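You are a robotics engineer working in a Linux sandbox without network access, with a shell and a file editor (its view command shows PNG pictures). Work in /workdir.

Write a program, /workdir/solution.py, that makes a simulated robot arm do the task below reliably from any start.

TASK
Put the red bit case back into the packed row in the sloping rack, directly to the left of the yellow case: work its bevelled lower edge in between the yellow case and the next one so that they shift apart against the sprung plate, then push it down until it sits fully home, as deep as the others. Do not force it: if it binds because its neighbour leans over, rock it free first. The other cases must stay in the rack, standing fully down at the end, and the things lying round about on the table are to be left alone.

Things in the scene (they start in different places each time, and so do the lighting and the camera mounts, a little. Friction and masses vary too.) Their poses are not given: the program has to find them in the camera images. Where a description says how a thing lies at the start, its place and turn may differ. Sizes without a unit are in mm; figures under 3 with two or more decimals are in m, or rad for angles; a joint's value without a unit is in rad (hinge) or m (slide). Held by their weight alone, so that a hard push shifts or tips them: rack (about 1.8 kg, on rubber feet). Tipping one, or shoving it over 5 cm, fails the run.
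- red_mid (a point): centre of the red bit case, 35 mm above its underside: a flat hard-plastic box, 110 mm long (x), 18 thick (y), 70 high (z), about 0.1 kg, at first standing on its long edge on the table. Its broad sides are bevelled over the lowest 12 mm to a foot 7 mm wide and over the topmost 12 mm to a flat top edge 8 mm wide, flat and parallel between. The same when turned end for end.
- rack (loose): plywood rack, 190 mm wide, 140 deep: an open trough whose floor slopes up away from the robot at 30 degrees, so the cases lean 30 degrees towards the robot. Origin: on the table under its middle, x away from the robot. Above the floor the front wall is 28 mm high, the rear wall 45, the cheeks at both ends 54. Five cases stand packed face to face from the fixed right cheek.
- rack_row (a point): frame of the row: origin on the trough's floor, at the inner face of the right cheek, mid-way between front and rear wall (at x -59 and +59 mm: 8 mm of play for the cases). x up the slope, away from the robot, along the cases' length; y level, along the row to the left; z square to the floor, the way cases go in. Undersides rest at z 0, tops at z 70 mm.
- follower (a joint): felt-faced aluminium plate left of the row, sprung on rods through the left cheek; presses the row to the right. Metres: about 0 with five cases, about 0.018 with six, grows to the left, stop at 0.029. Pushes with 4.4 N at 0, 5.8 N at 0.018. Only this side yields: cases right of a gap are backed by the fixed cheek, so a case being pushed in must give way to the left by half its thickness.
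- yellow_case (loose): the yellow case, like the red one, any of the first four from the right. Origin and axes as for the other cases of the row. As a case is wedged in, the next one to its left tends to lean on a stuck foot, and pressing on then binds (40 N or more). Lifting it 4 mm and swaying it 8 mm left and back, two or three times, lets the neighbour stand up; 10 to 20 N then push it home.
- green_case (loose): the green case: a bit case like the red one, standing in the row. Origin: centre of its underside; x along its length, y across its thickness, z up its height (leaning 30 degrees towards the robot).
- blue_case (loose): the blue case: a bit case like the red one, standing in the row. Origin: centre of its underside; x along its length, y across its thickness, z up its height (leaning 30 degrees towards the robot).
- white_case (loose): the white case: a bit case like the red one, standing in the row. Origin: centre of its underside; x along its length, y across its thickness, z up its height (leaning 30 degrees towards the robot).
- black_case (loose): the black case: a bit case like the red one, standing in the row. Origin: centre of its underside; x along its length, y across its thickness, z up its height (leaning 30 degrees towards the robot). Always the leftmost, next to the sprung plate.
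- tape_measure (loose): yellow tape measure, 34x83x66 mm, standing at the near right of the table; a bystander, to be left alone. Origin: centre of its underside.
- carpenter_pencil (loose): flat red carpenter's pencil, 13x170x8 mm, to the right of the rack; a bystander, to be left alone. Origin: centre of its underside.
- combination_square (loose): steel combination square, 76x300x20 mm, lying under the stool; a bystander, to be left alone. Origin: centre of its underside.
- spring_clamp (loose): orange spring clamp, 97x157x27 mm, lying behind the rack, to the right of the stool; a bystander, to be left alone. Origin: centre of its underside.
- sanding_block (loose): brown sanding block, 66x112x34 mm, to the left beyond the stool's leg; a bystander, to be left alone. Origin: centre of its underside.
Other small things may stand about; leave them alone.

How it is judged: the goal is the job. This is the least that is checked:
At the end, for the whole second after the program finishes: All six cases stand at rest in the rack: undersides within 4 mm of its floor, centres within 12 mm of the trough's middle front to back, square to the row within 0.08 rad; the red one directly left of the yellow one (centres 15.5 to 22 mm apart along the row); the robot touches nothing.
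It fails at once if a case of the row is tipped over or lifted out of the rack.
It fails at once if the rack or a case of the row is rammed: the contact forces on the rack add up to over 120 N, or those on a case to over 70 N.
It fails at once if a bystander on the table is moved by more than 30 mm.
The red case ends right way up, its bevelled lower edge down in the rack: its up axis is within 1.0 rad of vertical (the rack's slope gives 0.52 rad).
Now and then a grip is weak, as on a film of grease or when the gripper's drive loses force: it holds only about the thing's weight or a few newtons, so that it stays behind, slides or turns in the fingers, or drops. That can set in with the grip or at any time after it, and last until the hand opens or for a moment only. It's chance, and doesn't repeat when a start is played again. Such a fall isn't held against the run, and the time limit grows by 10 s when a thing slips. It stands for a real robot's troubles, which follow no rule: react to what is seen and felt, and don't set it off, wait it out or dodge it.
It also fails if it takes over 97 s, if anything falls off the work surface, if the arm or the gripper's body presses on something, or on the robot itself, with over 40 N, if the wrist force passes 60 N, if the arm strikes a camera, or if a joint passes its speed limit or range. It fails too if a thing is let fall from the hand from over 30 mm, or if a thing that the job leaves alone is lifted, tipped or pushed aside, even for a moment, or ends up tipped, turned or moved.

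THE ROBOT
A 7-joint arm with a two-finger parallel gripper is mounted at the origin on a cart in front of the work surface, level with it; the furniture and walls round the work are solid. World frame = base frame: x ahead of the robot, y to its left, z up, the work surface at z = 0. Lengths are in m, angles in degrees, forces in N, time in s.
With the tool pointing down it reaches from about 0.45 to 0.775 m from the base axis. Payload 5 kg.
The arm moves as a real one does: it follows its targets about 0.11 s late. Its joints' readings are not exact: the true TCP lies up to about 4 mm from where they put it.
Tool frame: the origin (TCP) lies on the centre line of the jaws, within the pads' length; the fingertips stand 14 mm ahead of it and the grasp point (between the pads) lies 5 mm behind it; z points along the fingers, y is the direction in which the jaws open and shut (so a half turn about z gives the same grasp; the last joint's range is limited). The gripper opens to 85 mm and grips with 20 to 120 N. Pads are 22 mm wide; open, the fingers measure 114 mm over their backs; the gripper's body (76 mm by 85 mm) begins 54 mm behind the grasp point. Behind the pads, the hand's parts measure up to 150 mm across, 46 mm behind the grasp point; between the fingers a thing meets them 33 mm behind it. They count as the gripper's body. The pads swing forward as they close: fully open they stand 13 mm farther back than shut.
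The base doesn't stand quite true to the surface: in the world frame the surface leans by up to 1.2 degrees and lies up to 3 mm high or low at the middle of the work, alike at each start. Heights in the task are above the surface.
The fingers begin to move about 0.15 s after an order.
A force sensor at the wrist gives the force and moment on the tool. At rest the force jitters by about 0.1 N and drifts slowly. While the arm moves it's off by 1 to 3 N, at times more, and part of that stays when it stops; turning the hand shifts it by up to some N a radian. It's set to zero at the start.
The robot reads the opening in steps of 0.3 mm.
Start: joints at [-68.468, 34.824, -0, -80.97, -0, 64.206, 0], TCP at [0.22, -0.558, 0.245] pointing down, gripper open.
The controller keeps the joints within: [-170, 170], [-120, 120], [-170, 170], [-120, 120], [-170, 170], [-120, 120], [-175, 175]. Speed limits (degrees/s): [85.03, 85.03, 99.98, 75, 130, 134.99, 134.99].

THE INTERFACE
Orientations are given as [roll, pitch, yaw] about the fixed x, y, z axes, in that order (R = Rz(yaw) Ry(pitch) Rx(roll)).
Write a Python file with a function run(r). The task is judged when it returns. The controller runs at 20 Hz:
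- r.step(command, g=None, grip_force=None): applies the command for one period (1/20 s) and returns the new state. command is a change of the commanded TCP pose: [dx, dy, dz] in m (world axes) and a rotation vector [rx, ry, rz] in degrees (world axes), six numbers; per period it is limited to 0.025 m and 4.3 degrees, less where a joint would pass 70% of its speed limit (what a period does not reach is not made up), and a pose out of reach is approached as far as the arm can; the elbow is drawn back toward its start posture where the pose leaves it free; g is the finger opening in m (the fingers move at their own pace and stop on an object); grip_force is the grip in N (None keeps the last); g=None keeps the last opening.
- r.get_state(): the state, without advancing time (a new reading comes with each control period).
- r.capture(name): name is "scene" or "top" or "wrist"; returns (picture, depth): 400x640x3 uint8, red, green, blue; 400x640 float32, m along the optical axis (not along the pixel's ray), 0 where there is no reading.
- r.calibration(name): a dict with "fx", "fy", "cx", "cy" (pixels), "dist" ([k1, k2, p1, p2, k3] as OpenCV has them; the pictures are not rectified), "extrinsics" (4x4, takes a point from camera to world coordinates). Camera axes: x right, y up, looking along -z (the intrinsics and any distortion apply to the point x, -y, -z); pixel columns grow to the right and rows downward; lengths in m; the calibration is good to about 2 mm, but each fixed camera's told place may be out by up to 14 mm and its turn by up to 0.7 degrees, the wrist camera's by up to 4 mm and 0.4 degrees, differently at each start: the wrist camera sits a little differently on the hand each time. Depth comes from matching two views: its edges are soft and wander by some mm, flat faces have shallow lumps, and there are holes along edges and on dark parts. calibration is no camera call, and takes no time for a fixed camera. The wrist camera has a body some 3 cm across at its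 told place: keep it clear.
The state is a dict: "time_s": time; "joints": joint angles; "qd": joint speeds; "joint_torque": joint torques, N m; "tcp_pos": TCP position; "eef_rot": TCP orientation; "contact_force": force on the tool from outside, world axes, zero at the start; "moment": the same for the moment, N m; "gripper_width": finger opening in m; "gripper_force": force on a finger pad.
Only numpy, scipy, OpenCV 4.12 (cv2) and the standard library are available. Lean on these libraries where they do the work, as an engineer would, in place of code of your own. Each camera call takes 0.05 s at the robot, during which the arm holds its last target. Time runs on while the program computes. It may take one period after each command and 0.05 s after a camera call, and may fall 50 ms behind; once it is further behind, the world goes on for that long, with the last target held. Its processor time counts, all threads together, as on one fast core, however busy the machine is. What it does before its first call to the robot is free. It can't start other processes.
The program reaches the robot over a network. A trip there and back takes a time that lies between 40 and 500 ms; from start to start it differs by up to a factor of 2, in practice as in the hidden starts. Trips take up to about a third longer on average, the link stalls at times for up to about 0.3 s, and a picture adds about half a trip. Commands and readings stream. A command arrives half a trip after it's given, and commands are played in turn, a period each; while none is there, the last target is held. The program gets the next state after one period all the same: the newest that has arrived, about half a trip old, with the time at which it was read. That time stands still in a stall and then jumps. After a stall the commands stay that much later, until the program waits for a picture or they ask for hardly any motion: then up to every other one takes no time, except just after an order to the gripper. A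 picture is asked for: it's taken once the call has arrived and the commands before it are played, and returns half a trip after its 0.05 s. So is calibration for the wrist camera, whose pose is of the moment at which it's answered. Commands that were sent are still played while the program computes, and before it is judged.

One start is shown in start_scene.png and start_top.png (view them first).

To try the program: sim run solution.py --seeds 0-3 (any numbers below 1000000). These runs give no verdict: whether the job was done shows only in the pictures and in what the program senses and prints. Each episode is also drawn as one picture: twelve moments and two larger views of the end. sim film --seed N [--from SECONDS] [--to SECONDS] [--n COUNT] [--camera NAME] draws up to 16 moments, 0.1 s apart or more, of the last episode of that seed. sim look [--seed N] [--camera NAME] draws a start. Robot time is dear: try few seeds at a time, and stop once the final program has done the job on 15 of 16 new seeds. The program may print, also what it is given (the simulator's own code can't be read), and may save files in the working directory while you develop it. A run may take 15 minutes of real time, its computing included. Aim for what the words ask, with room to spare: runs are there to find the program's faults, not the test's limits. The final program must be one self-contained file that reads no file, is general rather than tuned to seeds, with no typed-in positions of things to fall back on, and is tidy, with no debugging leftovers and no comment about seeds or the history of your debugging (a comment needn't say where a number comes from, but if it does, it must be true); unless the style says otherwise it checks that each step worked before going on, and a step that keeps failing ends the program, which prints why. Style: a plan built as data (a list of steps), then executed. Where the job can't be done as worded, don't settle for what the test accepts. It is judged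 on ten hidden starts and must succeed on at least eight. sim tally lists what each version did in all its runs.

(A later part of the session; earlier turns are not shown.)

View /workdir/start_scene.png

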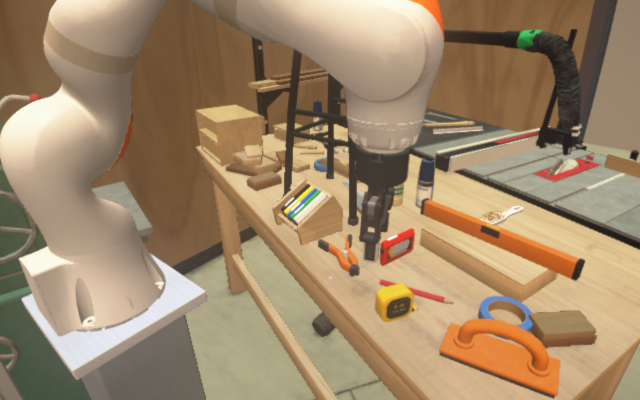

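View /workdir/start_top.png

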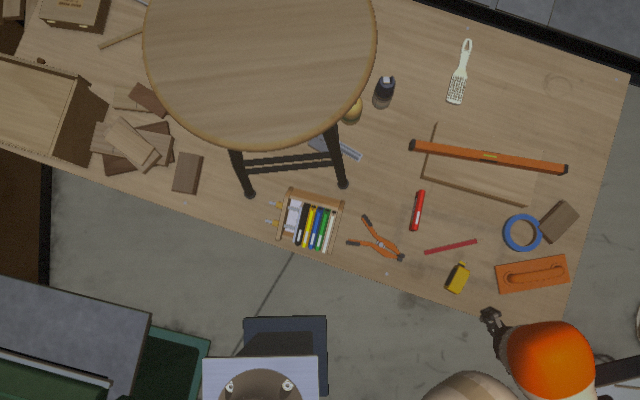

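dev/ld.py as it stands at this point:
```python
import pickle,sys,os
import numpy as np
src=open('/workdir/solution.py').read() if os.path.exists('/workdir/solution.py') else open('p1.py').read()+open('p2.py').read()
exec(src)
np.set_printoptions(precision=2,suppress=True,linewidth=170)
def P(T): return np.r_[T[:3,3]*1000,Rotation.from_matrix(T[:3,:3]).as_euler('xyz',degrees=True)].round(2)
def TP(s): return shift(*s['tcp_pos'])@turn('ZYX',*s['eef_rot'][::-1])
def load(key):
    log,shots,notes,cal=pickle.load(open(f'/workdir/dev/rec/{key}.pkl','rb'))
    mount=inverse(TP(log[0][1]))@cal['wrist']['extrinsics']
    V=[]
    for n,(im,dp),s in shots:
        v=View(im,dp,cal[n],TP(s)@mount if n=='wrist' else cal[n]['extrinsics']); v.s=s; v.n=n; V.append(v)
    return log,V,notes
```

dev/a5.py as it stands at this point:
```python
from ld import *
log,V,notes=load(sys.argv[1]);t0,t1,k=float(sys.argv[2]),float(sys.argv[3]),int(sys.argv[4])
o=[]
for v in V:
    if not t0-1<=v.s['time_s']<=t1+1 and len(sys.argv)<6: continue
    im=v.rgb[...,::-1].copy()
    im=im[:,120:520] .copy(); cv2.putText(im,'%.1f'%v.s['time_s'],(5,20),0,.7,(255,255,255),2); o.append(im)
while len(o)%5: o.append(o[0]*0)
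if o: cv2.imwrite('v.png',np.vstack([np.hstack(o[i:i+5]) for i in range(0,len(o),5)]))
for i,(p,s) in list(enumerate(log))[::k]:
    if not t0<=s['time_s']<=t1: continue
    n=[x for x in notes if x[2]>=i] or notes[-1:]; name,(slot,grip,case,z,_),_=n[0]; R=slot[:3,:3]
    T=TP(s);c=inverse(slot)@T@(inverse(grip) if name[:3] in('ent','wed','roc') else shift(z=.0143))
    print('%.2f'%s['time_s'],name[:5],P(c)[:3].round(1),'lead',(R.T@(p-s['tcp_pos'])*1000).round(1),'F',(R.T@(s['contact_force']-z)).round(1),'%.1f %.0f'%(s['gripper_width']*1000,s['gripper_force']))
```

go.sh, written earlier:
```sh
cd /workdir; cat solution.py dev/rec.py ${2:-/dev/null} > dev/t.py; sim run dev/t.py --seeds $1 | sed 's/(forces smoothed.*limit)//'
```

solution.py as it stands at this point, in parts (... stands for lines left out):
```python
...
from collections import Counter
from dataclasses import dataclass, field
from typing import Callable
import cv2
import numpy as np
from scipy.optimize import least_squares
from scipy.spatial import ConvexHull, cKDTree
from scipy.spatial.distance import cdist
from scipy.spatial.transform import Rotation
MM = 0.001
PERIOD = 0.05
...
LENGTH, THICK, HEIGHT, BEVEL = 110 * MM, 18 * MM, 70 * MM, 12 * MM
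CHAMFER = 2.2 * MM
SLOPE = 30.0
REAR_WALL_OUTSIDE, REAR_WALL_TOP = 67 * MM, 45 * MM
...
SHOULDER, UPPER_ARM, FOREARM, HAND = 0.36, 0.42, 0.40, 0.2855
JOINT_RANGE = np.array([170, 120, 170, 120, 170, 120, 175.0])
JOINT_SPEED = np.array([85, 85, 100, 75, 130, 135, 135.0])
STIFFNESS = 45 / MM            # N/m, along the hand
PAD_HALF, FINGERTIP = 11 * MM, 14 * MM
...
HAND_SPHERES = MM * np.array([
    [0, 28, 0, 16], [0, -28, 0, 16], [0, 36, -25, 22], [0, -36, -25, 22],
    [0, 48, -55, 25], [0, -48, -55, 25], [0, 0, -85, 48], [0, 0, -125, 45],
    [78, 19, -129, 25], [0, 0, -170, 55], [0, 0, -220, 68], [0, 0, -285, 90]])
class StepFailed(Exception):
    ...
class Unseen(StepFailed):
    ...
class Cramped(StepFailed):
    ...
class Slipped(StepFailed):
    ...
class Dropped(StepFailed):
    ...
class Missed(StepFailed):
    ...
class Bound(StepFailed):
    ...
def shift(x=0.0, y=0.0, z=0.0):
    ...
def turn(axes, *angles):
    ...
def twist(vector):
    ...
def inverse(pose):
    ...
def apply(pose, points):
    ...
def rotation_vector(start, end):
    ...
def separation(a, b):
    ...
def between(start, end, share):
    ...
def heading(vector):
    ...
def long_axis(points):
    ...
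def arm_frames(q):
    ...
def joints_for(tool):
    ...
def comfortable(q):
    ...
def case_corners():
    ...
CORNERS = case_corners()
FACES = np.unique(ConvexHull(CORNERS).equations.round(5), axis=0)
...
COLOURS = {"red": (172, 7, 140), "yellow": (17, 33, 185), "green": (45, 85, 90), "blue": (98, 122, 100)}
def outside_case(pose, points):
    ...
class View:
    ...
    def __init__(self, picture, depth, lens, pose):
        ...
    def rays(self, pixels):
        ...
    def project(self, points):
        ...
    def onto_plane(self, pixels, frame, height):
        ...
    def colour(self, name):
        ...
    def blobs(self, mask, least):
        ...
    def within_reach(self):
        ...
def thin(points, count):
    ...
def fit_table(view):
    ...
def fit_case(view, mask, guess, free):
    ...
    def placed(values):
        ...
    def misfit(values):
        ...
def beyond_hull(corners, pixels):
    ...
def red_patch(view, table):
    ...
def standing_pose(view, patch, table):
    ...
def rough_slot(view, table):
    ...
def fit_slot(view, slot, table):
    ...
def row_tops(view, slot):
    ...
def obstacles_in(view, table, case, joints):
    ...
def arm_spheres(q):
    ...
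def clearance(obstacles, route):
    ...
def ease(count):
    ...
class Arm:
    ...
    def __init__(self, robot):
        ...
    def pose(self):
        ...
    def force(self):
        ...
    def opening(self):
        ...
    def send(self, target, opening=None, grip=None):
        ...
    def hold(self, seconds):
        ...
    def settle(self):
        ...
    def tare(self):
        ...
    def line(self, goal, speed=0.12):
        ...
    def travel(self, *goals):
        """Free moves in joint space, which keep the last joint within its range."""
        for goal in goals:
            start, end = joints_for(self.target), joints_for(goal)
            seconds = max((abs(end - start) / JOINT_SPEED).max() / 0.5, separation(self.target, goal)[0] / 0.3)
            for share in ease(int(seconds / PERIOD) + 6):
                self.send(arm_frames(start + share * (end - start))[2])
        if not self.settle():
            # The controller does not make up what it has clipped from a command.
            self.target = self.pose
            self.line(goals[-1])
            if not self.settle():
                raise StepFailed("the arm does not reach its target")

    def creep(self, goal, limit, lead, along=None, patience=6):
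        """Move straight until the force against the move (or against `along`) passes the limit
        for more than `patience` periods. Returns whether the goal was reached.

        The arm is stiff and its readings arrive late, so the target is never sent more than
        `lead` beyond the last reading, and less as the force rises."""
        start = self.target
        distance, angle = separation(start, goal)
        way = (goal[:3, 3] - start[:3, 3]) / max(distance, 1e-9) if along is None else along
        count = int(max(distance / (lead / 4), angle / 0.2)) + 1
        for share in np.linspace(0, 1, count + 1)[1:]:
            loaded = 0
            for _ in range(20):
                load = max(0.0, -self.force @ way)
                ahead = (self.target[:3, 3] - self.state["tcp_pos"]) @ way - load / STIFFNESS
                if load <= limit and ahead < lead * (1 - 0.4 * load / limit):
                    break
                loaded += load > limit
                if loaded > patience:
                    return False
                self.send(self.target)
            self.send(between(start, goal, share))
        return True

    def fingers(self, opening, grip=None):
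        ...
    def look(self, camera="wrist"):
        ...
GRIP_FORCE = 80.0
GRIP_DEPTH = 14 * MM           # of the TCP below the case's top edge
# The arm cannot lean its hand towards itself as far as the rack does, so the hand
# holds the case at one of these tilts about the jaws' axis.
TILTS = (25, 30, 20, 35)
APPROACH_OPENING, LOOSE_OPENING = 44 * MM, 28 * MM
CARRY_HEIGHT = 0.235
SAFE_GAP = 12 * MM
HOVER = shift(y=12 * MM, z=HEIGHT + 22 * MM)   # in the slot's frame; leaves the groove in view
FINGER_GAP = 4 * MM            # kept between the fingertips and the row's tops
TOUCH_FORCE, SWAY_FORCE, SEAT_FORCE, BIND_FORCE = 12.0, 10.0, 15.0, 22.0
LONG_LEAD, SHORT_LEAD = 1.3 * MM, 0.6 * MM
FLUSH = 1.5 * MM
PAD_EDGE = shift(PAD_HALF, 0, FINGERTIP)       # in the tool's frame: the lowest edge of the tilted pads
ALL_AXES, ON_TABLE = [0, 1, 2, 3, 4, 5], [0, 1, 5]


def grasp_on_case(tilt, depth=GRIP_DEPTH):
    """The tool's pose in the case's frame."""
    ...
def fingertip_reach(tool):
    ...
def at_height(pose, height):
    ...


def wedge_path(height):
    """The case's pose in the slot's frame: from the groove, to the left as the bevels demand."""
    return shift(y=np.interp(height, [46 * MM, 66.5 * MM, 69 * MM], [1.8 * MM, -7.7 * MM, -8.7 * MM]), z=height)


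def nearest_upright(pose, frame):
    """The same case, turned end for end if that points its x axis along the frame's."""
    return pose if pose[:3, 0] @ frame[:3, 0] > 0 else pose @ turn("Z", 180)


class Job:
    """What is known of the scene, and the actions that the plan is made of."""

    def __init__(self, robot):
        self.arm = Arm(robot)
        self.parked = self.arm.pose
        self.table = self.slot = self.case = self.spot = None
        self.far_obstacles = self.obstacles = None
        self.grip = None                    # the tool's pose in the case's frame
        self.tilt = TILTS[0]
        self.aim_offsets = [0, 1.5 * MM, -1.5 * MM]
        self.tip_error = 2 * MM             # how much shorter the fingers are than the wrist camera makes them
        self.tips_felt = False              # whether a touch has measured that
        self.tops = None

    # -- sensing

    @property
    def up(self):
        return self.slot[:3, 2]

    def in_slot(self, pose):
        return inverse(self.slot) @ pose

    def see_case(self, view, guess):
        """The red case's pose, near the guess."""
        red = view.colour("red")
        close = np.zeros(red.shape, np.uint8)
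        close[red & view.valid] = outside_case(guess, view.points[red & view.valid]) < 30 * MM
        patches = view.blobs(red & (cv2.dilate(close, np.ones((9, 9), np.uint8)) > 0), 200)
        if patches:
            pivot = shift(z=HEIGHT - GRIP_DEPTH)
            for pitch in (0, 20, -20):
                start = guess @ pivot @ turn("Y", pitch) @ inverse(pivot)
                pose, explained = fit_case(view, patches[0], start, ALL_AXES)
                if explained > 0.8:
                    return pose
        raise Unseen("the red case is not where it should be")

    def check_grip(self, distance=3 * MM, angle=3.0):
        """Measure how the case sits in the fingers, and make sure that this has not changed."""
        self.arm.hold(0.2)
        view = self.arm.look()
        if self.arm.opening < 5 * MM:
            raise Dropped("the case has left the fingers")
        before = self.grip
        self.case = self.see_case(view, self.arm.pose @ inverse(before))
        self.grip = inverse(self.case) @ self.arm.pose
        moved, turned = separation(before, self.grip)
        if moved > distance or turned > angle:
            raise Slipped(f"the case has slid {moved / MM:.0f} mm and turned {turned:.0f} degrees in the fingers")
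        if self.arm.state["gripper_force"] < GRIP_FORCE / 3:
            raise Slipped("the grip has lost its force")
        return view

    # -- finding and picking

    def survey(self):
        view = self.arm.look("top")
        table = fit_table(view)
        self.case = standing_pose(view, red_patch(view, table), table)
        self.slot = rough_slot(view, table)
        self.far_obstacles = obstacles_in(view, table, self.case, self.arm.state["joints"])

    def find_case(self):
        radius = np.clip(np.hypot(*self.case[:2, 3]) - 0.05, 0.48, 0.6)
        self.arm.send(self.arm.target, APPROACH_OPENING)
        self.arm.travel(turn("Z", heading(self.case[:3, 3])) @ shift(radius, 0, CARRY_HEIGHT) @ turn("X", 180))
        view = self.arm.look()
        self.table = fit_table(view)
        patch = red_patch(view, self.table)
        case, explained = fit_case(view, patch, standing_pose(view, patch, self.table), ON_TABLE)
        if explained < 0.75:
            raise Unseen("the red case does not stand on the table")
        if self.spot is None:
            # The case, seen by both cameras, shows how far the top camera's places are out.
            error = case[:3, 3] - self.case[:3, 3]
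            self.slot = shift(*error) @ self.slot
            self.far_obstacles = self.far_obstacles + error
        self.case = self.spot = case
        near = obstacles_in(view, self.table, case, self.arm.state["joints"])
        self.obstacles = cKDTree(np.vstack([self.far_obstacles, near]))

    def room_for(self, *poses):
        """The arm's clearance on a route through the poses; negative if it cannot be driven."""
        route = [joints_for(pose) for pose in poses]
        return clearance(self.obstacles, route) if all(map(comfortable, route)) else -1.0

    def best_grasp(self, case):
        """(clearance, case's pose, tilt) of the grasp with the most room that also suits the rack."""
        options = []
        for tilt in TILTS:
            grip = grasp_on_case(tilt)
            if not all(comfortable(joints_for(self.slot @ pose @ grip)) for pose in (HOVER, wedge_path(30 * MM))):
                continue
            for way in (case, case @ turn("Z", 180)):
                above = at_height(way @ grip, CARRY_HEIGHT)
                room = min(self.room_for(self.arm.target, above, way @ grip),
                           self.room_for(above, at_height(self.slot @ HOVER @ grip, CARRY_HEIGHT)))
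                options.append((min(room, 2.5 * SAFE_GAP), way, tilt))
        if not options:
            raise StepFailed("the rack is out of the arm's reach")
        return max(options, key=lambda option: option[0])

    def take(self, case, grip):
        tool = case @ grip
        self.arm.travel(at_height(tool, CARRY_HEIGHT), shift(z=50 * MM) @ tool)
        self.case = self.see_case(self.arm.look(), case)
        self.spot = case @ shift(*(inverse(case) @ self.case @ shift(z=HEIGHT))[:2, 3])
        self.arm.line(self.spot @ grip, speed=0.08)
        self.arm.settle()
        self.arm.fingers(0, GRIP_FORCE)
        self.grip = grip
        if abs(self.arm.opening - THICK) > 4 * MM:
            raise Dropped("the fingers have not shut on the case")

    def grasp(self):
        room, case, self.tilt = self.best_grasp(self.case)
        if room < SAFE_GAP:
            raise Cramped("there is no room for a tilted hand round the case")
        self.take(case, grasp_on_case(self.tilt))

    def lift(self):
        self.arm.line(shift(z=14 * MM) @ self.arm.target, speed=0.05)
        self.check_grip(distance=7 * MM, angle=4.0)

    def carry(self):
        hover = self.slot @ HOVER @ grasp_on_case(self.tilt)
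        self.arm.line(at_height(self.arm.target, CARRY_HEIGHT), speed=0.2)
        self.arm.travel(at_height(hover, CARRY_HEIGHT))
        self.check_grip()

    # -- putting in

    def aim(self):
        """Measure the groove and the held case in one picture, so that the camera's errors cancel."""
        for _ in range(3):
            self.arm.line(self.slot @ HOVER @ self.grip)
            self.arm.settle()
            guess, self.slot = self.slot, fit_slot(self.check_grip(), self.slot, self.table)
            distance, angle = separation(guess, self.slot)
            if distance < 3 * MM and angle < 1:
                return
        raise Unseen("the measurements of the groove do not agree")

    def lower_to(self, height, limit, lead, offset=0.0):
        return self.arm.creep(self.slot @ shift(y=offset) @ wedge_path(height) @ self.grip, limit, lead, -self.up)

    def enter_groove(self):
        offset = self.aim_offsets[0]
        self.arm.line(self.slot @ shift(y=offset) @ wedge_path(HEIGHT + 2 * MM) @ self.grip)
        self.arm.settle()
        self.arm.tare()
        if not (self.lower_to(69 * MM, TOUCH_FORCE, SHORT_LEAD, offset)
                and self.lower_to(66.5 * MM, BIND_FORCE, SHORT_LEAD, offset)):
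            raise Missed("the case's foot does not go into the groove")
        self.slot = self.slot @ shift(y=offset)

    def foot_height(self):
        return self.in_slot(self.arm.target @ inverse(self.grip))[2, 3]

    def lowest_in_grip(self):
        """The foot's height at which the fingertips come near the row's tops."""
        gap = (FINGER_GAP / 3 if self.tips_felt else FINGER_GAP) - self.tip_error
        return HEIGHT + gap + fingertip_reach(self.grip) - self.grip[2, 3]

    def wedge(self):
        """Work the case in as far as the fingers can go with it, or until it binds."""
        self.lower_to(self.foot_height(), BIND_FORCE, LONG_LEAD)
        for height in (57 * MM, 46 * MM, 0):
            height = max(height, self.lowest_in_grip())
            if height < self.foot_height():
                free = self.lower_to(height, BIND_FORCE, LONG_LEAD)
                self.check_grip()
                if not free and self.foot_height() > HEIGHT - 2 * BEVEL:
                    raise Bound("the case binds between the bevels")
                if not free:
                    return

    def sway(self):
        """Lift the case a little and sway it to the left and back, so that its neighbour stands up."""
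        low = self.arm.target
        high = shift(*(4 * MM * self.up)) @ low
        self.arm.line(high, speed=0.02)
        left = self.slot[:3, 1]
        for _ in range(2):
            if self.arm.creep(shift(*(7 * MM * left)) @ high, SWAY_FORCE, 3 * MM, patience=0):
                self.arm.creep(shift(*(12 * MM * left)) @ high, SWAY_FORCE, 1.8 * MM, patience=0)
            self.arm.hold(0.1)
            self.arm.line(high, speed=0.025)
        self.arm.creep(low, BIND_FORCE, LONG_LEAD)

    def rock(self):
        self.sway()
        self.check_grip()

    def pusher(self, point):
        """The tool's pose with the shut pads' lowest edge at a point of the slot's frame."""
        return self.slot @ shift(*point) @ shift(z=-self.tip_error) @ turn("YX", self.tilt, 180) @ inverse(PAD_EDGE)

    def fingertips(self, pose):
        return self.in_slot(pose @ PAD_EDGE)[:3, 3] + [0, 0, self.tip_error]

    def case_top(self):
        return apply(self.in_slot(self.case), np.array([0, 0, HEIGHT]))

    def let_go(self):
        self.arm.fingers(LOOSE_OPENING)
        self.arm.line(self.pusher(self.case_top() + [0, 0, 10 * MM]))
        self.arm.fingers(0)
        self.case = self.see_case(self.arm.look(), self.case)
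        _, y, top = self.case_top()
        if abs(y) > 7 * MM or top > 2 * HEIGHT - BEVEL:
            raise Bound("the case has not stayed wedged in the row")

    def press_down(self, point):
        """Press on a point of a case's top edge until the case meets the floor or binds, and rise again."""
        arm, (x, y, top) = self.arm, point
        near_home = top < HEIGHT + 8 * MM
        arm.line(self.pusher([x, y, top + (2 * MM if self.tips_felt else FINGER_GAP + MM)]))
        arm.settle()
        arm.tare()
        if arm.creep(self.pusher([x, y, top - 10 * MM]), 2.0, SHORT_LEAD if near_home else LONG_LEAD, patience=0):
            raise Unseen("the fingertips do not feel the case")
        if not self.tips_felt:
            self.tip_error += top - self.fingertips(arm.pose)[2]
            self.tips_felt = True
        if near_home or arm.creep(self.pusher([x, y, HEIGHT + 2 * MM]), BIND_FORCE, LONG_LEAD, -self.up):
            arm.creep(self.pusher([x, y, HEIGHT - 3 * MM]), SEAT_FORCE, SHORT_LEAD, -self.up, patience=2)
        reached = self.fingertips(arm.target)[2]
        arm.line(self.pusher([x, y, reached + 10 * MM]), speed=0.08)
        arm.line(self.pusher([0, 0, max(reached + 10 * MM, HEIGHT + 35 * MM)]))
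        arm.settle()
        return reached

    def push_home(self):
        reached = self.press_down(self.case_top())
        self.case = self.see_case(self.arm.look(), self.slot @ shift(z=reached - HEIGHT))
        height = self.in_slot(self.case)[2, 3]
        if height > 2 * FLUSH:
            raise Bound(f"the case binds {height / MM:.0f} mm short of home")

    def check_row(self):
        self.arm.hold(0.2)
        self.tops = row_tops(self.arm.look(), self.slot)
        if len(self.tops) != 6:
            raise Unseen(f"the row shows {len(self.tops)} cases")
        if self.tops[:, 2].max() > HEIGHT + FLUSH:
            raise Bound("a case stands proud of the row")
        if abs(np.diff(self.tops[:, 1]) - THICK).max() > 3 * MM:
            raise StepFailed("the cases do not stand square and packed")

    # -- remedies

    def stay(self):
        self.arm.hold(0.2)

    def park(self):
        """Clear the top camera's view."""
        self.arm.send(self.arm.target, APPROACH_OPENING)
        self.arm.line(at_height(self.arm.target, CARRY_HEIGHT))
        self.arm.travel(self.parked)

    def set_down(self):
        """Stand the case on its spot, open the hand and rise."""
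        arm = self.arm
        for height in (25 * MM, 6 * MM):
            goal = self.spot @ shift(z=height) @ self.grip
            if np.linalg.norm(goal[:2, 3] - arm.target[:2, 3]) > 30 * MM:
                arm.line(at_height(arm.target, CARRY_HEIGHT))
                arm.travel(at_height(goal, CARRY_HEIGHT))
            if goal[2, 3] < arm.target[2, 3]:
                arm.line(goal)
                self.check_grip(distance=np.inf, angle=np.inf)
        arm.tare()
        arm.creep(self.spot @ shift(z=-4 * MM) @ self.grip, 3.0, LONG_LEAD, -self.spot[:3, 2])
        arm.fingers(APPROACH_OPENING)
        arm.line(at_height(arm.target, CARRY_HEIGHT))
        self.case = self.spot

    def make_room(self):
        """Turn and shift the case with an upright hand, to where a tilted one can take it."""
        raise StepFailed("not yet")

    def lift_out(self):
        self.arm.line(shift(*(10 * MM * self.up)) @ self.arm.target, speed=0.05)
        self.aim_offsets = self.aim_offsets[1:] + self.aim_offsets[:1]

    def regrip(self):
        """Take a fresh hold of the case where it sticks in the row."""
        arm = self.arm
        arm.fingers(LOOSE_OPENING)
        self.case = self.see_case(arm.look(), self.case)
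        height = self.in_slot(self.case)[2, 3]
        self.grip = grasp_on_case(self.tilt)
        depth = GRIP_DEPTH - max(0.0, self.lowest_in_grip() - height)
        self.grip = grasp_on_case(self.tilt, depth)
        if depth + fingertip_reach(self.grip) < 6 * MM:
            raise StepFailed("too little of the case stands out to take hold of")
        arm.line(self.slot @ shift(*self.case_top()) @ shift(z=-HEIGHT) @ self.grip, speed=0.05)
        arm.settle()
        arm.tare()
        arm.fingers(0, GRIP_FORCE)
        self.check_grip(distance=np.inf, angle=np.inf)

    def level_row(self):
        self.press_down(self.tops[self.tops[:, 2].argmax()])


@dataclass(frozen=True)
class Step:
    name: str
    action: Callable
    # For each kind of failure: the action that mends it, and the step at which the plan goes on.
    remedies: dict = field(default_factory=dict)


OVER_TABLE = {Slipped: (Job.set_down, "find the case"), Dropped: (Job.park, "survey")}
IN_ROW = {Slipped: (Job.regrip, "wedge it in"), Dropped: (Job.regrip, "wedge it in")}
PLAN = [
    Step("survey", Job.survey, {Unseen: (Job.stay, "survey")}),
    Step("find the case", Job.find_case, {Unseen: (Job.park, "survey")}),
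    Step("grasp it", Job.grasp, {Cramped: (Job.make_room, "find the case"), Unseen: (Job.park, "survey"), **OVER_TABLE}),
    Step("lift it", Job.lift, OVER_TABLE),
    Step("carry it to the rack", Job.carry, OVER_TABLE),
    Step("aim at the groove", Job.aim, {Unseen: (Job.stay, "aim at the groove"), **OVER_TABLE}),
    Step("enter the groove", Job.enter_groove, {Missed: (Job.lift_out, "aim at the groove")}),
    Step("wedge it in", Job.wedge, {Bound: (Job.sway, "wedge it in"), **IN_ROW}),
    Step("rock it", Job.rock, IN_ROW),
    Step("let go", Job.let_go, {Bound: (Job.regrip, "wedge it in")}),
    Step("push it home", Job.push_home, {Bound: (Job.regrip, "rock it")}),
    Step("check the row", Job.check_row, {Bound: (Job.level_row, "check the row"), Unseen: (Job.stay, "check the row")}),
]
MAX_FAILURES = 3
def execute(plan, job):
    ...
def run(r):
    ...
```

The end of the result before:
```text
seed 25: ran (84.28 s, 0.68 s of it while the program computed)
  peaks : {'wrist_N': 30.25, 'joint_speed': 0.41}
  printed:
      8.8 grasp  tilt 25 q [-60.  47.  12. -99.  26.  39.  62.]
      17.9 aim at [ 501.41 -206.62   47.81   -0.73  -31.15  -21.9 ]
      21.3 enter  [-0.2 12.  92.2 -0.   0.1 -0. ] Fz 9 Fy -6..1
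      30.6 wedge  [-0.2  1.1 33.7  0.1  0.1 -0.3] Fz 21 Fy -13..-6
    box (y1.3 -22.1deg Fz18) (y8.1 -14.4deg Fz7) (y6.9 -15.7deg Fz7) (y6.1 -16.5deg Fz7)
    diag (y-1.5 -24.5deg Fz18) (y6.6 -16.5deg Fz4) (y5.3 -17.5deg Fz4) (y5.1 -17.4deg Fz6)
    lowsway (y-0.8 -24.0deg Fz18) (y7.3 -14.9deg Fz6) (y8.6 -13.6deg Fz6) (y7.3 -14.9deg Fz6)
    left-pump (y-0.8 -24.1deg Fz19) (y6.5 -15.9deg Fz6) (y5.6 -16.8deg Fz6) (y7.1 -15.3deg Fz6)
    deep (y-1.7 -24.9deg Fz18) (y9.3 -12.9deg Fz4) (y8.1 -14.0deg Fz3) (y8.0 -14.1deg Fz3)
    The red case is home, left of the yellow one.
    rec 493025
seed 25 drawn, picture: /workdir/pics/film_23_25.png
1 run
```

```bash
cd /workdir/dev; cat > a9.py <<'E'
from ld import *
for k in '840022 185781 302723 577713 588142 627925 262288 021705 373453 855345'.split():
    log,V,notes=load(k)
    g=[n for n in notes if n[0].startswith('aim')][0][1][1]; tip=notes[-1][1][4]
    v=V[-1];L=apply(inverse(TP(v.s)),v.points)
    m=v.valid&(abs(L[...,1])<.014)&(L[...,0]>0)&(L[...,0]<.02)&(L[...,2]>-.01)&(L[...,2]<.005)&(v.hsv[...,2]>60)
    X=L[m]*1000
    m2=v.valid&(abs(L[...,1]-np.median(X[:,1])/1000)<.006)&(abs(L[...,0]-np.median(X[:,0])/1000)<.001)&(L[...,2]>0)&(L[...,2]<.03)
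    print(k,P(g),'tip %.1f'%(tip*1000),len(X),'x %.1f y %.1f w %.1f zmax %.1f'%(np.median(X[:,0]),np.percentile(X[:,1],[3,97]).mean(),np.ptp(np.percentile(X[:,1],[3,97])),np.percentile(L[m2][:,2],98)*1000))
E
python3 a9.py
```

```text
840022 [  -0.03   -3.65   55.16 -177.73   24.84    1.15] tip 3.2 351 x 8.1 y -3.8 w 13.4 zmax 8.3
185781 [   0.4    -0.37   55.49 -179.82   35.29    0.34] tip 6.2 278 x 7.3 y -0.3 w 12.8 zmax 6.7
302723 [   0.15   -1.06   57.37 -179.54   24.46    0.17] tip 4.2 300 x 11.3 y -0.3 w 14.1 zmax 5.1
577713 [   0.15   -3.52   53.87 -178.89   25.32    0.66] tip 1.5 313 x 7.0 y -3.5 w 13.5 zmax 10.7
588142 [  0.25  -0.67  58.01 179.94  34.91   0.21] tip 4.4 338 x 9.9 y -0.5 w 12.9 zmax 7.1
627925 [   0.3    -0.74   57.61 -179.21   25.24    0.29] tip 2.7 344 x 11.0 y -0.9 w 13.7 zmax 7.0
262288 [ -0.08  -0.45  55.76 179.81  19.73  -0.15] tip 5.6 317 x 9.3 y -0.3 w 12.6 zmax 7.5
021705 [   0.33   -4.     56.93 -179.74   20.13    0.24] tip -0.5 368 x 12.6 y -2.4 w 17.7 zmax 10.9
373453 [   0.14   -1.81   55.37 -178.79   25.16    0.85] tip 4.8 344 x 7.0 y -1.0 w 14.6 zmax 8.2
855345 [  0.31   1.48  56.46 179.43  25.18  -0.33] tip 0.8 354 x 10.0 y 1.4 w 13.3 zmax 9.6
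```

```bash
cd /workdir; python3 - <<'E'
s=open('solution.py').read()
def rep(a,b):
    global s
    assert s.count(a)==1,(a,s.count(a)); s=s.replace(a,b)
def span(a,b,new):
    global s
    i=s.index(a); j=s.index(b,i); s=s[:i]+new+s[j:]
span('    def check_grip','    # -- finding','''    def check_grip(self, distance=3 * MM, angle=3.0, fresh=False):
        """Measure how the case sits in the fingers, and make sure that this has not changed.

        A case slips only in the plane of the pads, so the rest is taken over only if `fresh`."""
        self.arm.hold(0.2)
        view = self.arm.look()
        if self.arm.opening < 5 * MM:
            raise Dropped("the case has left the fingers")
        expected = self.arm.pose @ inverse(self.grip)
        self.case = self.see_case(view, expected)
        pivot = shift(*self.grip[:3, 3])
        change = inverse(expected @ pivot) @ self.case @ pivot
        slid, turned = change[[0, 2], 3], np.degrees(np.arctan2(change[0, 2], change[2, 2]))
        slipped = expected @ pivot @ shift(slid[0], 0, slid[1]) @ turn("Y", turned) @ inverse(pivot)
        self.grip = inverse(self.case if fresh else slipped) @ self.arm.pose
        if np.hypot(*slid) > distance or abs(turned) > angle:
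            raise Slipped(f"the case has slid {np.hypot(*slid) / MM:.0f} mm and turned {turned:.0f} degrees")
        return view

''')
span('    def find_case','    def room_for','''    def find_case(self):
        radius = np.clip(np.hypot(*self.case[:2, 3]) - 0.05, 0.48, 0.6)
        self.arm.send(self.arm.target, APPROACH_OPENING)
        self.arm.travel(turn("Z", heading(self.case[:3, 3])) @ shift(radius, 0, CARRY_HEIGHT) @ turn("X", 180))
        view = self.overview = self.arm.look()
        self.table = fit_table(view)
        patch = red_patch(view, self.table)
        case, explained = fit_case(view, patch, standing_pose(view, patch, self.table), ON_TABLE)
        if explained < 0.75:
            raise Unseen("the red case does not stand on the table")
        if self.obstacles is None:
            # The case, seen by both cameras, shows how far the top camera's places are out.
            error = case[:3, 3] - self.case[:3, 3]
            self.slot = shift(*error) @ self.slot
            self.far_obstacles = self.far_obstacles + error
        self.case = self.spot = case
        near = obstacles_in(view, self.table, case, self.arm.state["joints"])
        self.obstacles = cKDTree(np.vstack([self.far_obstacles, near]))

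''')
rep('''self.far_obstacles = obstacles_in(view, table, self.case, self.arm.state["joints"])
''','''self.far_obstacles = obstacles_in(view, table, self.case, self.arm.state["joints"])
        self.obstacles = None
''')
rep("self.far_obstacles = self.obstacles = None","self.overview = self.far_obstacles = self.obstacles = None")
span('    def best_grasp','    # -- putting in','''    def best_grasp(self, case):
        """(room, case's pose, tilt) of the grasp with the most room that also suits the rack."""
        best = -1.0, case, None
        for tilt in TILTS:
            grip = grasp_on_case(tilt)
            if not all(comfortable(joints_for(self.slot @ pose @ grip)) for pose in (HOVER, wedge_path(30 * MM))):
                continue
            for way in (case, case @ turn("Z", 180)):
                above = at_height(way @ grip, CARRY_HEIGHT)
                room = self.room_for(self.arm.target, above, way @ grip)
                if room > best[0]:
                    room = min(room, self.room_for(above, at_height(self.slot @ HOVER @ grip, CARRY_HEIGHT)))
                if room > best[0]:
                    best = room, way, tilt
            if best[0] > 2 * SAFE_GAP:
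                break
        return best

    def take(self, case, grip):
        tool = case @ grip
        self.arm.travel(at_height(tool, CARRY_HEIGHT), shift(z=50 * MM) @ tool)
        self.case = self.see_case(self.arm.look(), case)
        self.spot = case @ shift(*(inverse(case) @ self.case @ shift(z=HEIGHT))[:2, 3])
        self.arm.line(self.spot @ grip, speed=0.08)
        self.arm.settle()
        self.arm.fingers(0, GRIP_FORCE)
        self.grip = grip
        if abs(self.arm.opening - THICK) > 4 * MM:
            raise Dropped("the fingers have not shut on the case")

    def grasp(self):
        room, case, tilt = self.best_grasp(self.case)
        if room < SAFE_GAP:
            raise Cramped("there is no room for a tilted hand round the case")
        self.tilt = tilt
        self.take(case, grasp_on_case(tilt))

    def lift(self):
        self.arm.line(shift(z=14 * MM) @ self.arm.target, speed=0.05)
        self.check_grip(distance=7 * MM, angle=4.0, fresh=True)
        # The jaws centre the case, so what is seen to one side is the error of the camera's mount.
        self.arm.camera_mount = shift(y=-self.grip[1, 3] * self.grip[1, 1] * -1) @ self.arm.camera_mount
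        self.grip[1, 3] = 0

    def carry(self):
        hover = self.slot @ HOVER @ grasp_on_case(self.tilt)
        self.arm.line(at_height(self.arm.target, CARRY_HEIGHT), speed=0.2)
        self.arm.travel(at_height(hover, CARRY_HEIGHT))
        self.check_grip()

''')
rep('''        self.arm.camera_mount = shift(y=-self.grip[1, 3] * self.grip[1, 1] * -1) @ self.arm.camera_mount
        self.grip[1, 3] = 0
''','''        centring = shift(y=-inverse(self.grip @ inverse(grasp_on_case(0) @ shift()) )[1, 3])
''' if False else '''        centring = shift(y=-apply(inverse(self.grip), np.array([0, 0, HEIGHT - GRIP_DEPTH]))[1])
        self.arm.camera_mount = centring @ self.arm.camera_mount
        self.grip = self.grip @ inverse(centring)
''')
rep("fit_slot(self.check_grip(), self.slot","fit_slot(self.check_grip(fresh=True), self.slot")
span('    def sway','    def rock','''    def sway(self):
        """Lift the case a little and sway it to the left and back, so that its neighbour stands up."""
        low = self.arm.target
        high = shift(*(4 * MM * self.up)) @ low
        self.arm.line(high, speed=0.02)
        for _ in range(2):
            self.arm.creep(shift(*(8 * MM * self.slot[:3, 1])) @ high, SWAY_FORCE, 3 * MM, patience=0)
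            self.arm.hold(0.1)
            self.arm.line(high, speed=0.025)
        self.arm.creep(low, BIND_FORCE, LONG_LEAD)

''')
rep("arm.creep(self.pusher([x, y, HEIGHT + 2 * MM]), BIND_FORCE, LONG_LEAD, -self.up)","arm.creep(self.pusher([x, y, HEIGHT + 2 * MM]), self.push_limit, LONG_LEAD, -self.up)")
rep('''        if height > 2 * FLUSH:
''','''        if height > 2 * FLUSH:
            self.push_limit = BIND_FORCE
''')
rep("        self.tops = None\n","        self.push_limit = FIRST_PUSH_FORCE\n        self.tops = None\n")
rep("TOUCH_FORCE, SWAY_FORCE, SEAT_FORCE, BIND_FORCE = 12.0, 10.0, 15.0, 22.0","""SWAY_FORCE, TOUCH_FORCE, SEAT_FORCE = 10.0, 12.0, 15.0
FIRST_PUSH_FORCE = 13.0        # more than this shows early that the neighbour still leans
BIND_FORCE = 21.0""")
rep("lead * (1 - 0.4 * load / limit)","lead * (1 - 0.5 * load / limit)")
span('    def make_room','    def lift_out','''    def free_spots(self):
        """Poses near the case at which it could stand on bare table, the least turned first."""
        points = apply(inverse(self.table), self.overview.points[::2, ::2][self.overview.valid[::2, ::2]])
        points = points[(points[:, 2] > -3 * MM) & (points[:, 2] < 0.15)]
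        apart = outside_case(inverse(self.table) @ self.case, points) > 12 * MM
        things = cKDTree(points[apart & (points[:, 2] > 4 * MM), :2])
        surface = cKDTree(points[:, :2])
        outline = np.array([(x, y, 0) for x in np.linspace(-0.06, 0.06, 7) for y in (-0.012, 0.012)])
        for distance in (0, 0.03, 0.06):
            for yaw in (30, -30, 60, -60, 90, 0):
                for bearing in range(0, 360, 60) if distance else [0]:
                    spot = self.case @ turn("Z", bearing) @ shift(distance) @ turn("Z", yaw - bearing)
                    under = apply(inverse(self.table) @ spot, outline)[:, :2]
                    if things.query(under)[0].min() > 15 * MM and surface.query(under)[0].max() < 8 * MM:
                        yield spot

    def make_room(self):
        """Turn and shift the case with a near upright hand, to where a tilted one can take it."""
        holds = [(flip, grasp_on_case(tilt)) for tilt in (0, 12, -12) for flip in (np.eye(4), turn("Z", 180))]
        holds = [(flip, grip) for flip, grip in holds if self.room_for(
            self.arm.target, at_height(self.case @ flip @ grip, CARRY_HEIGHT), self.case @ flip @ grip) > SAFE_GAP / 2]
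        for spot in self.free_spots():
            for flip, grip in holds:
                start, end = self.case @ flip @ grip, spot @ flip @ grip
                if self.room_for(start, end, at_height(end, CARRY_HEIGHT)) < SAFE_GAP / 2:
                    continue
                if self.best_grasp(spot)[0] < 1.5 * SAFE_GAP:
                    break
                self.take(self.case @ flip, grip)
                self.lift()
                self.spot = spot @ flip
                self.arm.line(self.spot @ shift(z=14 * MM) @ self.grip)
                self.set_down()
                return
        raise StepFailed("there is no free spot from which the case could be taken")

''')
span('    def regrip','    def level_row','''    def regrip(self):
        """Take a fresh hold of the case where it sticks in the row."""
        arm = self.arm
        arm.fingers(LOOSE_OPENING)
        self.case = self.see_case(arm.look(), self.case)
        top = self.case_top()
        self.grip = grasp_on_case(self.tilt)
        depth = GRIP_DEPTH - max(0.0, self.lowest_in_grip() - (top[2] - HEIGHT))
        self.grip = grasp_on_case(self.tilt, depth)
        if depth + fingertip_reach(self.grip) < 6 * MM:
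            raise StepFailed("too little of the case stands out to take hold of")
        arm.line(self.slot @ shift(*top) @ shift(z=-HEIGHT) @ self.grip, speed=0.05)
        arm.settle()
        arm.tare()
        arm.fingers(0, GRIP_FORCE)
        self.check_grip(distance=np.inf, angle=np.inf)
        arm.creep(self.slot @ wedge_path(self.foot_height()) @ self.grip, SWAY_FORCE, 2 * LONG_LEAD)

''')
rep("        self.lower_to(self.foot_height(), BIND_FORCE, LONG_LEAD)\n","")
span('def nearest_upright','class Job','')
open('solution.py','w').write(s)
E
bash dev/go.sh 22; bash dev/go.sh 25; cd dev; python3 - <<'E'
import pickle,glob,numpy as np
for f in glob.glob('rec/*'):
    log=pickle.load(open(f,'rb'))[0]
    g=np.array([(s['time_s'],s['gripper_width'],s['gripper_force']) for _,s in log]);m=(abs(g[:,1]-.016)<.0015)
    m=m&np.roll(m,3)&np.roll(m,-3)
    if m.any(): print(f,g[m,2].min().round(),end='; ')
E
```

```text
seed 22: ran (95.75 s, 0.6 s of it while the program computed)
  peaks : {'wrist_N': 31.84, 'joint_speed': 0.47}
  printed:
      2.2 find t [ 418.63 -344.59    3.22    0.98    0.91  163.15]
      2.2 grasp  tilt 25 q [ -46.   23.    8. -101.   -4.   56.    3.]
    2.2 s, grasp it: there is no room for a tilted hand round the case
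      18.0 find t [ 421.35 -373.01    3.52    1.38    0.31 -167.04]
      24.9 grasp  tilt 25 q [ -66.   46.   18. -105.   28.   22.   86.]
      25.8 lift i [   0.17   -0.12   69.89 -179.77   25.51    0.07]
    25.8 s, lift it: the case has slid 14 mm and turned -1 degrees
      33.4 find t [ 421.43 -373.19    3.65    1.35    0.3  -166.93]
      39.9 grasp  tilt 25 q [ -65.   45.   16. -105.   31.   22.   85.]
      40.9 lift i [  0.15   0.    56.19 179.86  25.52  -0.02]
      47.0 carry  [  0.14   0.    56.11 179.86  25.43  -0.02]
      49.4 aim at [ 493.22 -218.43   46.1    -1.19  -30.92  -15.96]
      53.0 enter  [ 0.2 12.3 91.8 -0.2  0.1 -0.4] Fz 8 Fy -3..1
      61.7 wedge  [-0.   1.1 33.5  0.   0.  -0.5] Fz 19 Fy -10..-3
      66.7 rock i [-0.2  1.3 33.5  0.1  0.3 -0.3] Fz 11 Fy -10..-4
      68.3 let go [-0.4  0.2 33.4 -0.9  0.3 -0.7] Fz 6 Fy -7..0
      74.4 push i [-0.6  0.1 23.8 -0.8  0.  -0.6] Fz 14 Fy -1..0
    74.4 s, push it home: the case binds 24 mm short of home
      82.4 rock i [-0.1  0.4 23.4 -0.9  0.1 -0.7] Fz 6 Fy -7..-2
      84.0 let go [-0.1 -0.  23.4 -0.8  0.1 -0.7] Fz 3 Fy -7..0
      93.9 push i [ 0.5  1.9 -0.4  1.8 -0.3 -0.9] Fz 23 Fy -3..0
      94.3 check  [[-53.1, -35.3, -17.9, -0.1, 17.5, 35.3], [70.3, 70.4, 70.1, 70.1, 70.1, 70.2]] tip 1.6
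    The red case is home, left of the yellow one.
    rec 119440
seed 22 drawn, picture: /workdir/pics/film_24_22.png
1 run
seed 25: ran (64.83 s, 0.38 s of it while the program computed)
  peaks : {'wrist_N': 23.33, 'joint_speed': 0.41}
  printed:
      2.2 find t [ 419.1  -326.45    4.94    1.3    -0.13 -135.09]
      8.8 grasp  tilt 25 q [-60.  47.  12. -99.  26.  39.  62.]
      9.9 lift i [ -0.03   0.01  57.48 179.39  24.92   0.02]
      15.4 carry  [  0.07   0.01  57.57 179.39  25.12   0.02]
      17.9 aim at [ 500.31 -209.49   47.9    -0.74  -31.14  -21.51]
      21.2 enter  [-0.2 12.1 92.  -0.1  0.1 -0.3] Fz 9 Fy -6..1
      30.9 wedge  [-0.4  0.3 32.2 -0.5  0.2 -0.2] Fz 22 Fy -13..-6
      36.0 rock i [-0.2  0.8 32.1 -0.5  0.1 -0.1] Fz 20 Fy -14..-5
      38.2 let go [-0.5 -1.  31.9 -2.8  0.3 -0.4] Fz 8 Fy -7..1
      43.5 push i [-0.6 -0.9 25.7 -2.4  0.  -0.3] Fz 13 Fy -0..1
    43.5 s, push it home: the case binds 26 mm short of home
      51.1 rock i [-1.2 -1.  23.5 -2.6  0.2 -0.1] Fz 10 Fy -11..-2
      53.0 let go [-1.4 -0.9 23.3 -2.1  0.4 -0.3] Fz 11 Fy -3..0
      63.0 push i [-0.6  1.4 -0.   1.9 -0.2 -0.5] Fz 20 Fy -3..1
      63.4 check  [[-36.0, -18.4, -0.8, 16.7, 34.4, 51.7], [70.2, 70.2, 70.3, 70.0, 70.2, 70.2]] tip 3.6
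    The red case is home, left of the yellow one.
    rec 493025
seed 25 drawn, picture: /workdir/pics/film_25_25.png
1 run
rec/119440.pkl 78.0; rec/207829.pkl 79.0; rec/627925.pkl 78.0; rec/837371.pkl 80.0; rec/373453.pkl 79.0; rec/588142.pkl 79.0; rec/302723.pkl 79.0; rec/493025.pkl 64.0; rec/262288.pkl 79.0; rec/185781.pkl 79.0; rec/021705.pkl 79.0; rec/577713.pkl 78.0; rec/840022.pkl 78.0; rec/855345.pkl 79.0;
```

```bash
cd /workdir; python3 - <<'E'
s=open('solution.py').read()
def rep(a,b):
    global s
    assert s.count(a)==1,(a,s.count(a)); s=s.replace(a,b)
def span(a,b,new):
    global s
    i=s.index(a); j=s.index(b,i); s=s[:i]+new+s[j:]
rep('''            seconds = max((abs(end - start) / JOINT_SPEED).max() / 0.5,''','''            if start is None or end is None:
                raise StepFailed("a pose is out of the arm's reach")
            seconds = max((abs(end - start) / JOINT_SPEED).max() / 0.62,''')
rep("lead * (1 - 0.5 * load / limit)","lead * (1 - 0.6 * load / limit)")
rep("1.3 * MM, 0.6 * MM","1.8 * MM, 0.7 * MM")
rep("SWAY_FORCE, 3 * MM, patience=0","SWAY_FORCE, SIDE_LEAD, patience=0")
rep("SWAY_FORCE, 2 * LONG_LEAD","SWAY_FORCE, SIDE_LEAD")
rep("FLUSH = 1.5","SIDE_LEAD = 3.5 * MM           # the arm is softer sideways\nFLUSH = 1.5")
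rep('''        self.arm.travel(at_height(tool, CARRY_HEIGHT), shift(z=50 * MM) @ tool)
        self.case = self.see_case(self.arm.look(), case)
''','''        if separation(self.arm.target, shift(z=STANDOFF) @ tool)[1] > 10:
            self.arm.line(at_height(self.arm.target, CARRY_HEIGHT), speed=0.2)
            self.arm.travel(at_height(tool, CARRY_HEIGHT), shift(z=STANDOFF) @ tool)
        else:
            self.arm.travel(shift(z=STANDOFF) @ tool)
        self.case = self.see_case(self.arm.look(), case)
        if separation(self.case, case)[1] > 10:
            raise Unseen("the case does not stand as it did")
''')
rep("separation(self.arm.target, shift(z=STANDOFF) @ tool)[1] > 10","separation(self.arm.target, tool)[1] > 10")
rep("SAFE_GAP = 12","STANDOFF = 55 * MM\nSAFE_GAP = 12")
rep("room = self.room_for(self.arm.target, above, way @ grip)","room = self.room_for(at_height(self.arm.target, CARRY_HEIGHT), above, way @ grip)")
rep('''        arm.line(at_height(arm.target, CARRY_HEIGHT))
        self.case = self.spot
''','''        arm.line(shift(z=STANDOFF) @ arm.target)
        self.case = self.spot
''')
rep('''                arm.line(at_height(arm.target, CARRY_HEIGHT))
                arm.travel''','''                arm.line(at_height(arm.target, CARRY_HEIGHT), speed=0.2)
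                arm.travel''')
rep('(Job.set_down, "find the case")','(Job.set_down, "grasp it")')
rep('(Job.make_room, "find the case")','(Job.make_room, "grasp it")')
rep('''        self.case = standing_pose(view, red_patch(view, table), table)
        self.slot''','''        self.case = standing_pose(view, red_patch(view, table), table)
        self.slot''')
rep('''        case, explained = fit_case(view, patch, standing_pose''','''        heights = apply(inverse(self.table), view.points[patch & view.valid])[:, 2]
        if np.percentile(heights, 90) < HEIGHT / 2:
            raise StepFailed("the red case lies on its side, where the jaws cannot span its thickness")
        case, explained = fit_case(view, patch, standing_pose''')
rep('''        self.tops = row_tops(self.arm.look(), self.slot)
''','''        view = self.arm.look()
        self.tops = row_tops(view, self.slot)
''')
rep('''            raise StepFailed("the cases do not stand square and packed")
''','''            raise StepFailed("the cases do not stand square and packed")
        yellow_side = inverse(fit_slot(view, self.slot, self.table))
        if abs(apply(yellow_side @ self.see_case(view, self.slot), np.array([0, 0, HEIGHT]))[1]) > 3 * MM:
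            raise StepFailed("the red case is not next to the yellow one")
''')
rep('''Dropped: (Job.regrip, "wedge it in")}''','''Dropped: (Job.regrip, "wedge it in"),
          Unseen: (Job.stay, "wedge it in")}''')
rep('''    Step("push it home", Job.push_home, {Bound: (Job.regrip, "rock it")}),''','''    Step("push it home", Job.push_home, {Bound: (Job.regrip, "rock it"), Unseen: (Job.stay, "check the row")}),''')
open('solution.py','w').write(s)
E
cat > dev/weak.py <<'E'
# test harness only: loosen the fingers at a chosen moment, until the program opens them
_step=_Rec.step
W={'on':False,'done':False,'n':0,'armed':False}
def _s(s,c,g=None,f=None):
    if W['armed'] and not W['done']:
        W['n']+=1
        if W['n']==DELAY: W['on']=True; print('   [weak from %.1f]'%s.log[-1][1]['time_s'])
    if W['on']:
        if g is not None and g>.02: W['on']=False; W['done']=True
        else: g=WIDTH; f=20
    return _step(s,c,g,f)
_Rec.step=_s
def _arm(st):
    def g(job): W['armed']=True; st.action(job)
    return Step(st.name,g,st.remedies) if st.name.startswith(WHERE) else st
PLAN=[_arm(x) for x in PLAN]
E
(echo "WHERE='enter';DELAY=20;WIDTH=0.0174"; cat dev/weak.py) > dev/x2.py; bash dev/go.sh 26 dev/x2.py; cd dev; python3 a5.py 373453 16 32 6
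```

```text
seed 26: ran (45.43 s, 0.42 s of it while the program computed)
  peaks : {'wrist_N': 20.9, 'joint_speed': 0.58}
  printed:
      2.0 find t [ 489.15 -408.28    7.51   -0.9     0.55   61.82]
      8.3 grasp  tilt 25 q [-55.  60.   9. -70.  17.  61.  59.]
      9.2 lift i [   0.13    0.01   55.56 -178.88   25.36    0.81]
      14.7 carry  [   0.18    0.01   55.45 -178.88   25.11    0.81]
      17.1 aim at [ 510.75 -219.19   48.17   -0.84  -30.77  -16.25]
       [weak from 18.2]
      20.0 enter  [ 0.2 11.6 91.8 -0.5 -0.1  0. ] Fz 5 Fy -4..1
      26.2 wedge  [-0.3  0.9 34.4 -0.4  0.2 -0.1] Fz 12 Fy -8..-5
      30.9 rock i [-0.4  0.9 34.3 -0.4  0.3 -0.1] Fz 10 Fy -9..-4
      32.5 let go [-0.5 -0.4 34.1 -2.1  0.3 -0. ] Fz 6 Fy -8..1
      43.5 push i [-1.8  0.8  0.1  1.  -0.  -0.1] Fz 21 Fy -1..1
      44.0 check  [[-70.8, -53.4, -35.7, -18.2, -0.6, 16.9], [70.3, 70.3, 70.4, 70.6, 70.2, 70.8]] tip 4.7
    The red case is home, left of the yellow one.
    rec 373453
seed 26 drawn, picture: /workdir/pics/film_26_26.png
1 run
16.32 aim a [ -2.9  15.3 130. ] lead [-0.7 -0.8  1.2] F [-0.7  0.1 -1.1] 15.8 80
16.62 aim a [ -5.2  12.8 133.3] lead [-0.7 -0.8  1.2] F [-0.8  0.2 -0.7] 15.8 80
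16.93 aim a [ -5.9  12.  134.4] lead [0. 0. 0.] F [-0.7  0.2 -1.3] 15.8 80
17.53 enter [ 0.2  8.7 88.9] lead [ -0.  -12.8 -12.1] F [0.  0.6 0.5] 15.8 80
17.83 enter [ 0.  -7.4 73.4] lead [ 0.1 -1.4 -1.3] F [-0.7 -0.4 -1. ] 15.8 80
18.13 enter [ 0.  -8.6 72. ] lead [ 0.1 -0.1  0. ] F [ 0.  0. -0.] 15.8 80
18.43 enter [ 0.  -8.7 71.7] lead [ 0.1 -0.  -0.6] F [-0.1  0.   0. ] 15.8 80
18.73 enter [-0.  -8.7 70.8] lead [ 0.1 -0.  -0.5] F [-0.1  0.  -0.1] 17.5 20
19.04 enter [-0.  -8.6 69.9] lead [ 0.1 -0.1 -0.5] F [0.  0.1 0.1] 17.5 20
19.32 enter [ 0.  -8.7 69.1] lead [ 0.   0.2 -0.5] F [-0.1  0.   0.1] 17.5 20
19.63 enter [ 0.  -8.4 68.3] lead [ 0.1  0.3 -0.6] F [-0.  -0.8  1. ] 17.5 21
19.94 enter [ 0.  -8.3 67.4] lead [ 0.1  0.5 -0.6] F [ 0.2 -4.   4.5] 17.5 22
20.24 wedge [ 0.3 -8.  66.8] lead [ 0.1  1.  -1.6] F [ 0.4 -4.9  5.7] 17.5 22
20.54 wedge [ 0.2 -7.1 64.9] lead [ 0.1  1.  -1.6] F [ 0.1 -5.2  6.6] 17.5 22
20.84 wedge [ 0.2 -6.3 63. ] lead [ 0.1  1.  -1.3] F [ 0.3 -5.6  7.2] 17.5 23
21.14 wedge [ 0.2 -5.4 61. ] lead [ 0.1  0.9 -1.3] F [ 0.2 -5.6  8.3] 17.5 23
21.44 wedge [ 0.2 -4.4 59.1] lead [ 0.1  1.  -1.3] F [-0.  -6.3  9.3] 17.5 23
21.94 wedge [ 0.2 -3.7 57.4] lead [ 0.1  0.5 -0.5] F [ 0.2 -5.9  7.1] 17.5 23
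22.24 wedge [ 0.2 -3.1 56.2] lead [ 0.   0.9 -1.2] F [-0.  -6.1  7.9] 17.5 23
22.54 wedge [ 0.1 -2.2 54.2] lead [ 0.1  0.9 -1.2] F [ 0.  -6.   7.6] 17.5 22
22.84 wedge [ 0.1 -1.3 52.2] lead [ 0.1  0.9 -1.2] F [ 0.  -5.9  7.5] 17.5 22
23.14 wedge [-0.  -0.4 50.2] lead [ 0.1  0.9 -1.2] F [ 0.1 -5.8  7.4] 17.5 22
23.43 wedge [ 0.   0.4 48.4] lead [ 0.1  1.  -1.4] F [ 0.2 -5.6  7.2] 17.5 22
23.74 wedge [-0.1  1.3 46.5] lead [ 0.1  0.5 -0.3] F [ 0.2 -5.9  5.7] 17.5 22
24.24 wedge [-0.1  1.4 45.7] lead [ 0.1  0.4 -1.3] F [ 0.2 -6.   6.2] 17.5 22
24.54 wedge [-0.1  1.4 43.6] lead [ 0.   0.4 -1.3] F [ 0.2 -6.4  6.6] 17.5 22
24.84 wedge [-0.2  1.4 41.4] lead [ 0.1  0.4 -1.4] F [ 0.  -6.7  6.7] 17.5 22
25.14 wedge [-0.2  1.3 39.5] lead [ 0.1  0.5 -1.3] F [-0.  -6.6  7.6] 17.5 22
25.44 wedge [-0.2  1.3 37.4] lead [ 0.1  0.5 -1.4] F [-0.  -7.2  7.9] 17.5 22
25.74 wedge [-0.2  1.3 35.5] lead [ 0.1  0.5 -1.3] F [ 0.3 -7.7  8.9] 17.5 22
26.31 rock  [-0.4  1.2 34.4] lead [0.1 0.6 0.8] F [ 0.2 -8.4  9.8] 17.5 23
26.62 rock  [-0.3  1.4 36.6] lead [0.  0.3 1.6] F [ 0.3 -4.9 -0.2] 17.5 21
26.92 rock  [-0.2  3.  38.2] lead [-0.   2.   0.1] F [ 0.3 -6.4 -0.4] 17.5 22
27.22 rock  [-0.2  5.7 38.2] lead [-0.   1.7  0. ] F [ 0.2 -6.5 -0.2] 17.5 22
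27.52 rock  [-0.3  8.1 38.2] lead [0.  1.6 0. ] F [-0.  -6.5 -0.5] 17.5 22
27.82 rock  [-0.2  9.2 38.2] lead [-0.  -1.7  0. ] F [ 0.  -6.6 -0.7] 17.5 22
28.12 rock  [-0.3  5.3 38.3] lead [ 0.  -3.2 -0. ] F [ 0.6 -4.5  4.1] 17.5 21
28.42 rock  [-0.3  2.1 38.3] lead [ 0.   2.9 -0. ] F [ 0.2 -7.1  6.2] 17.5 22
28.72 rock  [-0.2  4.6 38.3] lead [-0.   2.  -0.1] F [ 0.5 -8.4  5.8] 17.5 22
29.02 rock  [-0.4  6.7 38.3] lead [ 0.1  1.5 -0.1] F [ 0.2 -8.3  5.5] 17.5 23
29.23 rock  [-0.4  7.9 38.3] lead [ 0.1  1.2 -0.1] F [ 0.2 -8.9  5.4] 17.5 23
29.62 rock  [-0.4  8.  38.3] lead [ 0.1 -4.8 -0. ] F [-0.1 -4.7  3.6] 17.5 22
29.75 rock  [-0.4  5.2 38.3] lead [ 0.1 -3.4 -1.4] F [-0.  -5.1  3.9] 17.5 21
30.22 rock  [-0.3  1.3 37.8] lead [ 0.   0.4 -1.7] F [-0.  -6.3  4.5] 17.5 22
30.51 rock  [-0.4  1.3 36. ] lead [ 0.1  0.5 -1.7] F [ 0.2 -7.3  5.4] 17.5 22
31.02 let g [-6.2  1.3 76.6] lead [ 0.1  0.5 -0.1] F [ 0.  -8.2  6.2] 17.5 22
31.32 let g [-6.2  1.8 76.5] lead [-0.1  0.   1.1] F [0.6 0.  1.2] 28.1 0
31.62 let g [-6.9  1.8 83.4] lead [-2.1 -0.2 22.2] F [ 1.1 -1.1  0.4] 28.1 0
31.92 let g [ -9.5   1.4 112.4] lead [-0.5 -0.   4.4] F [0.7 0.3 2.3] 28.1 0
```

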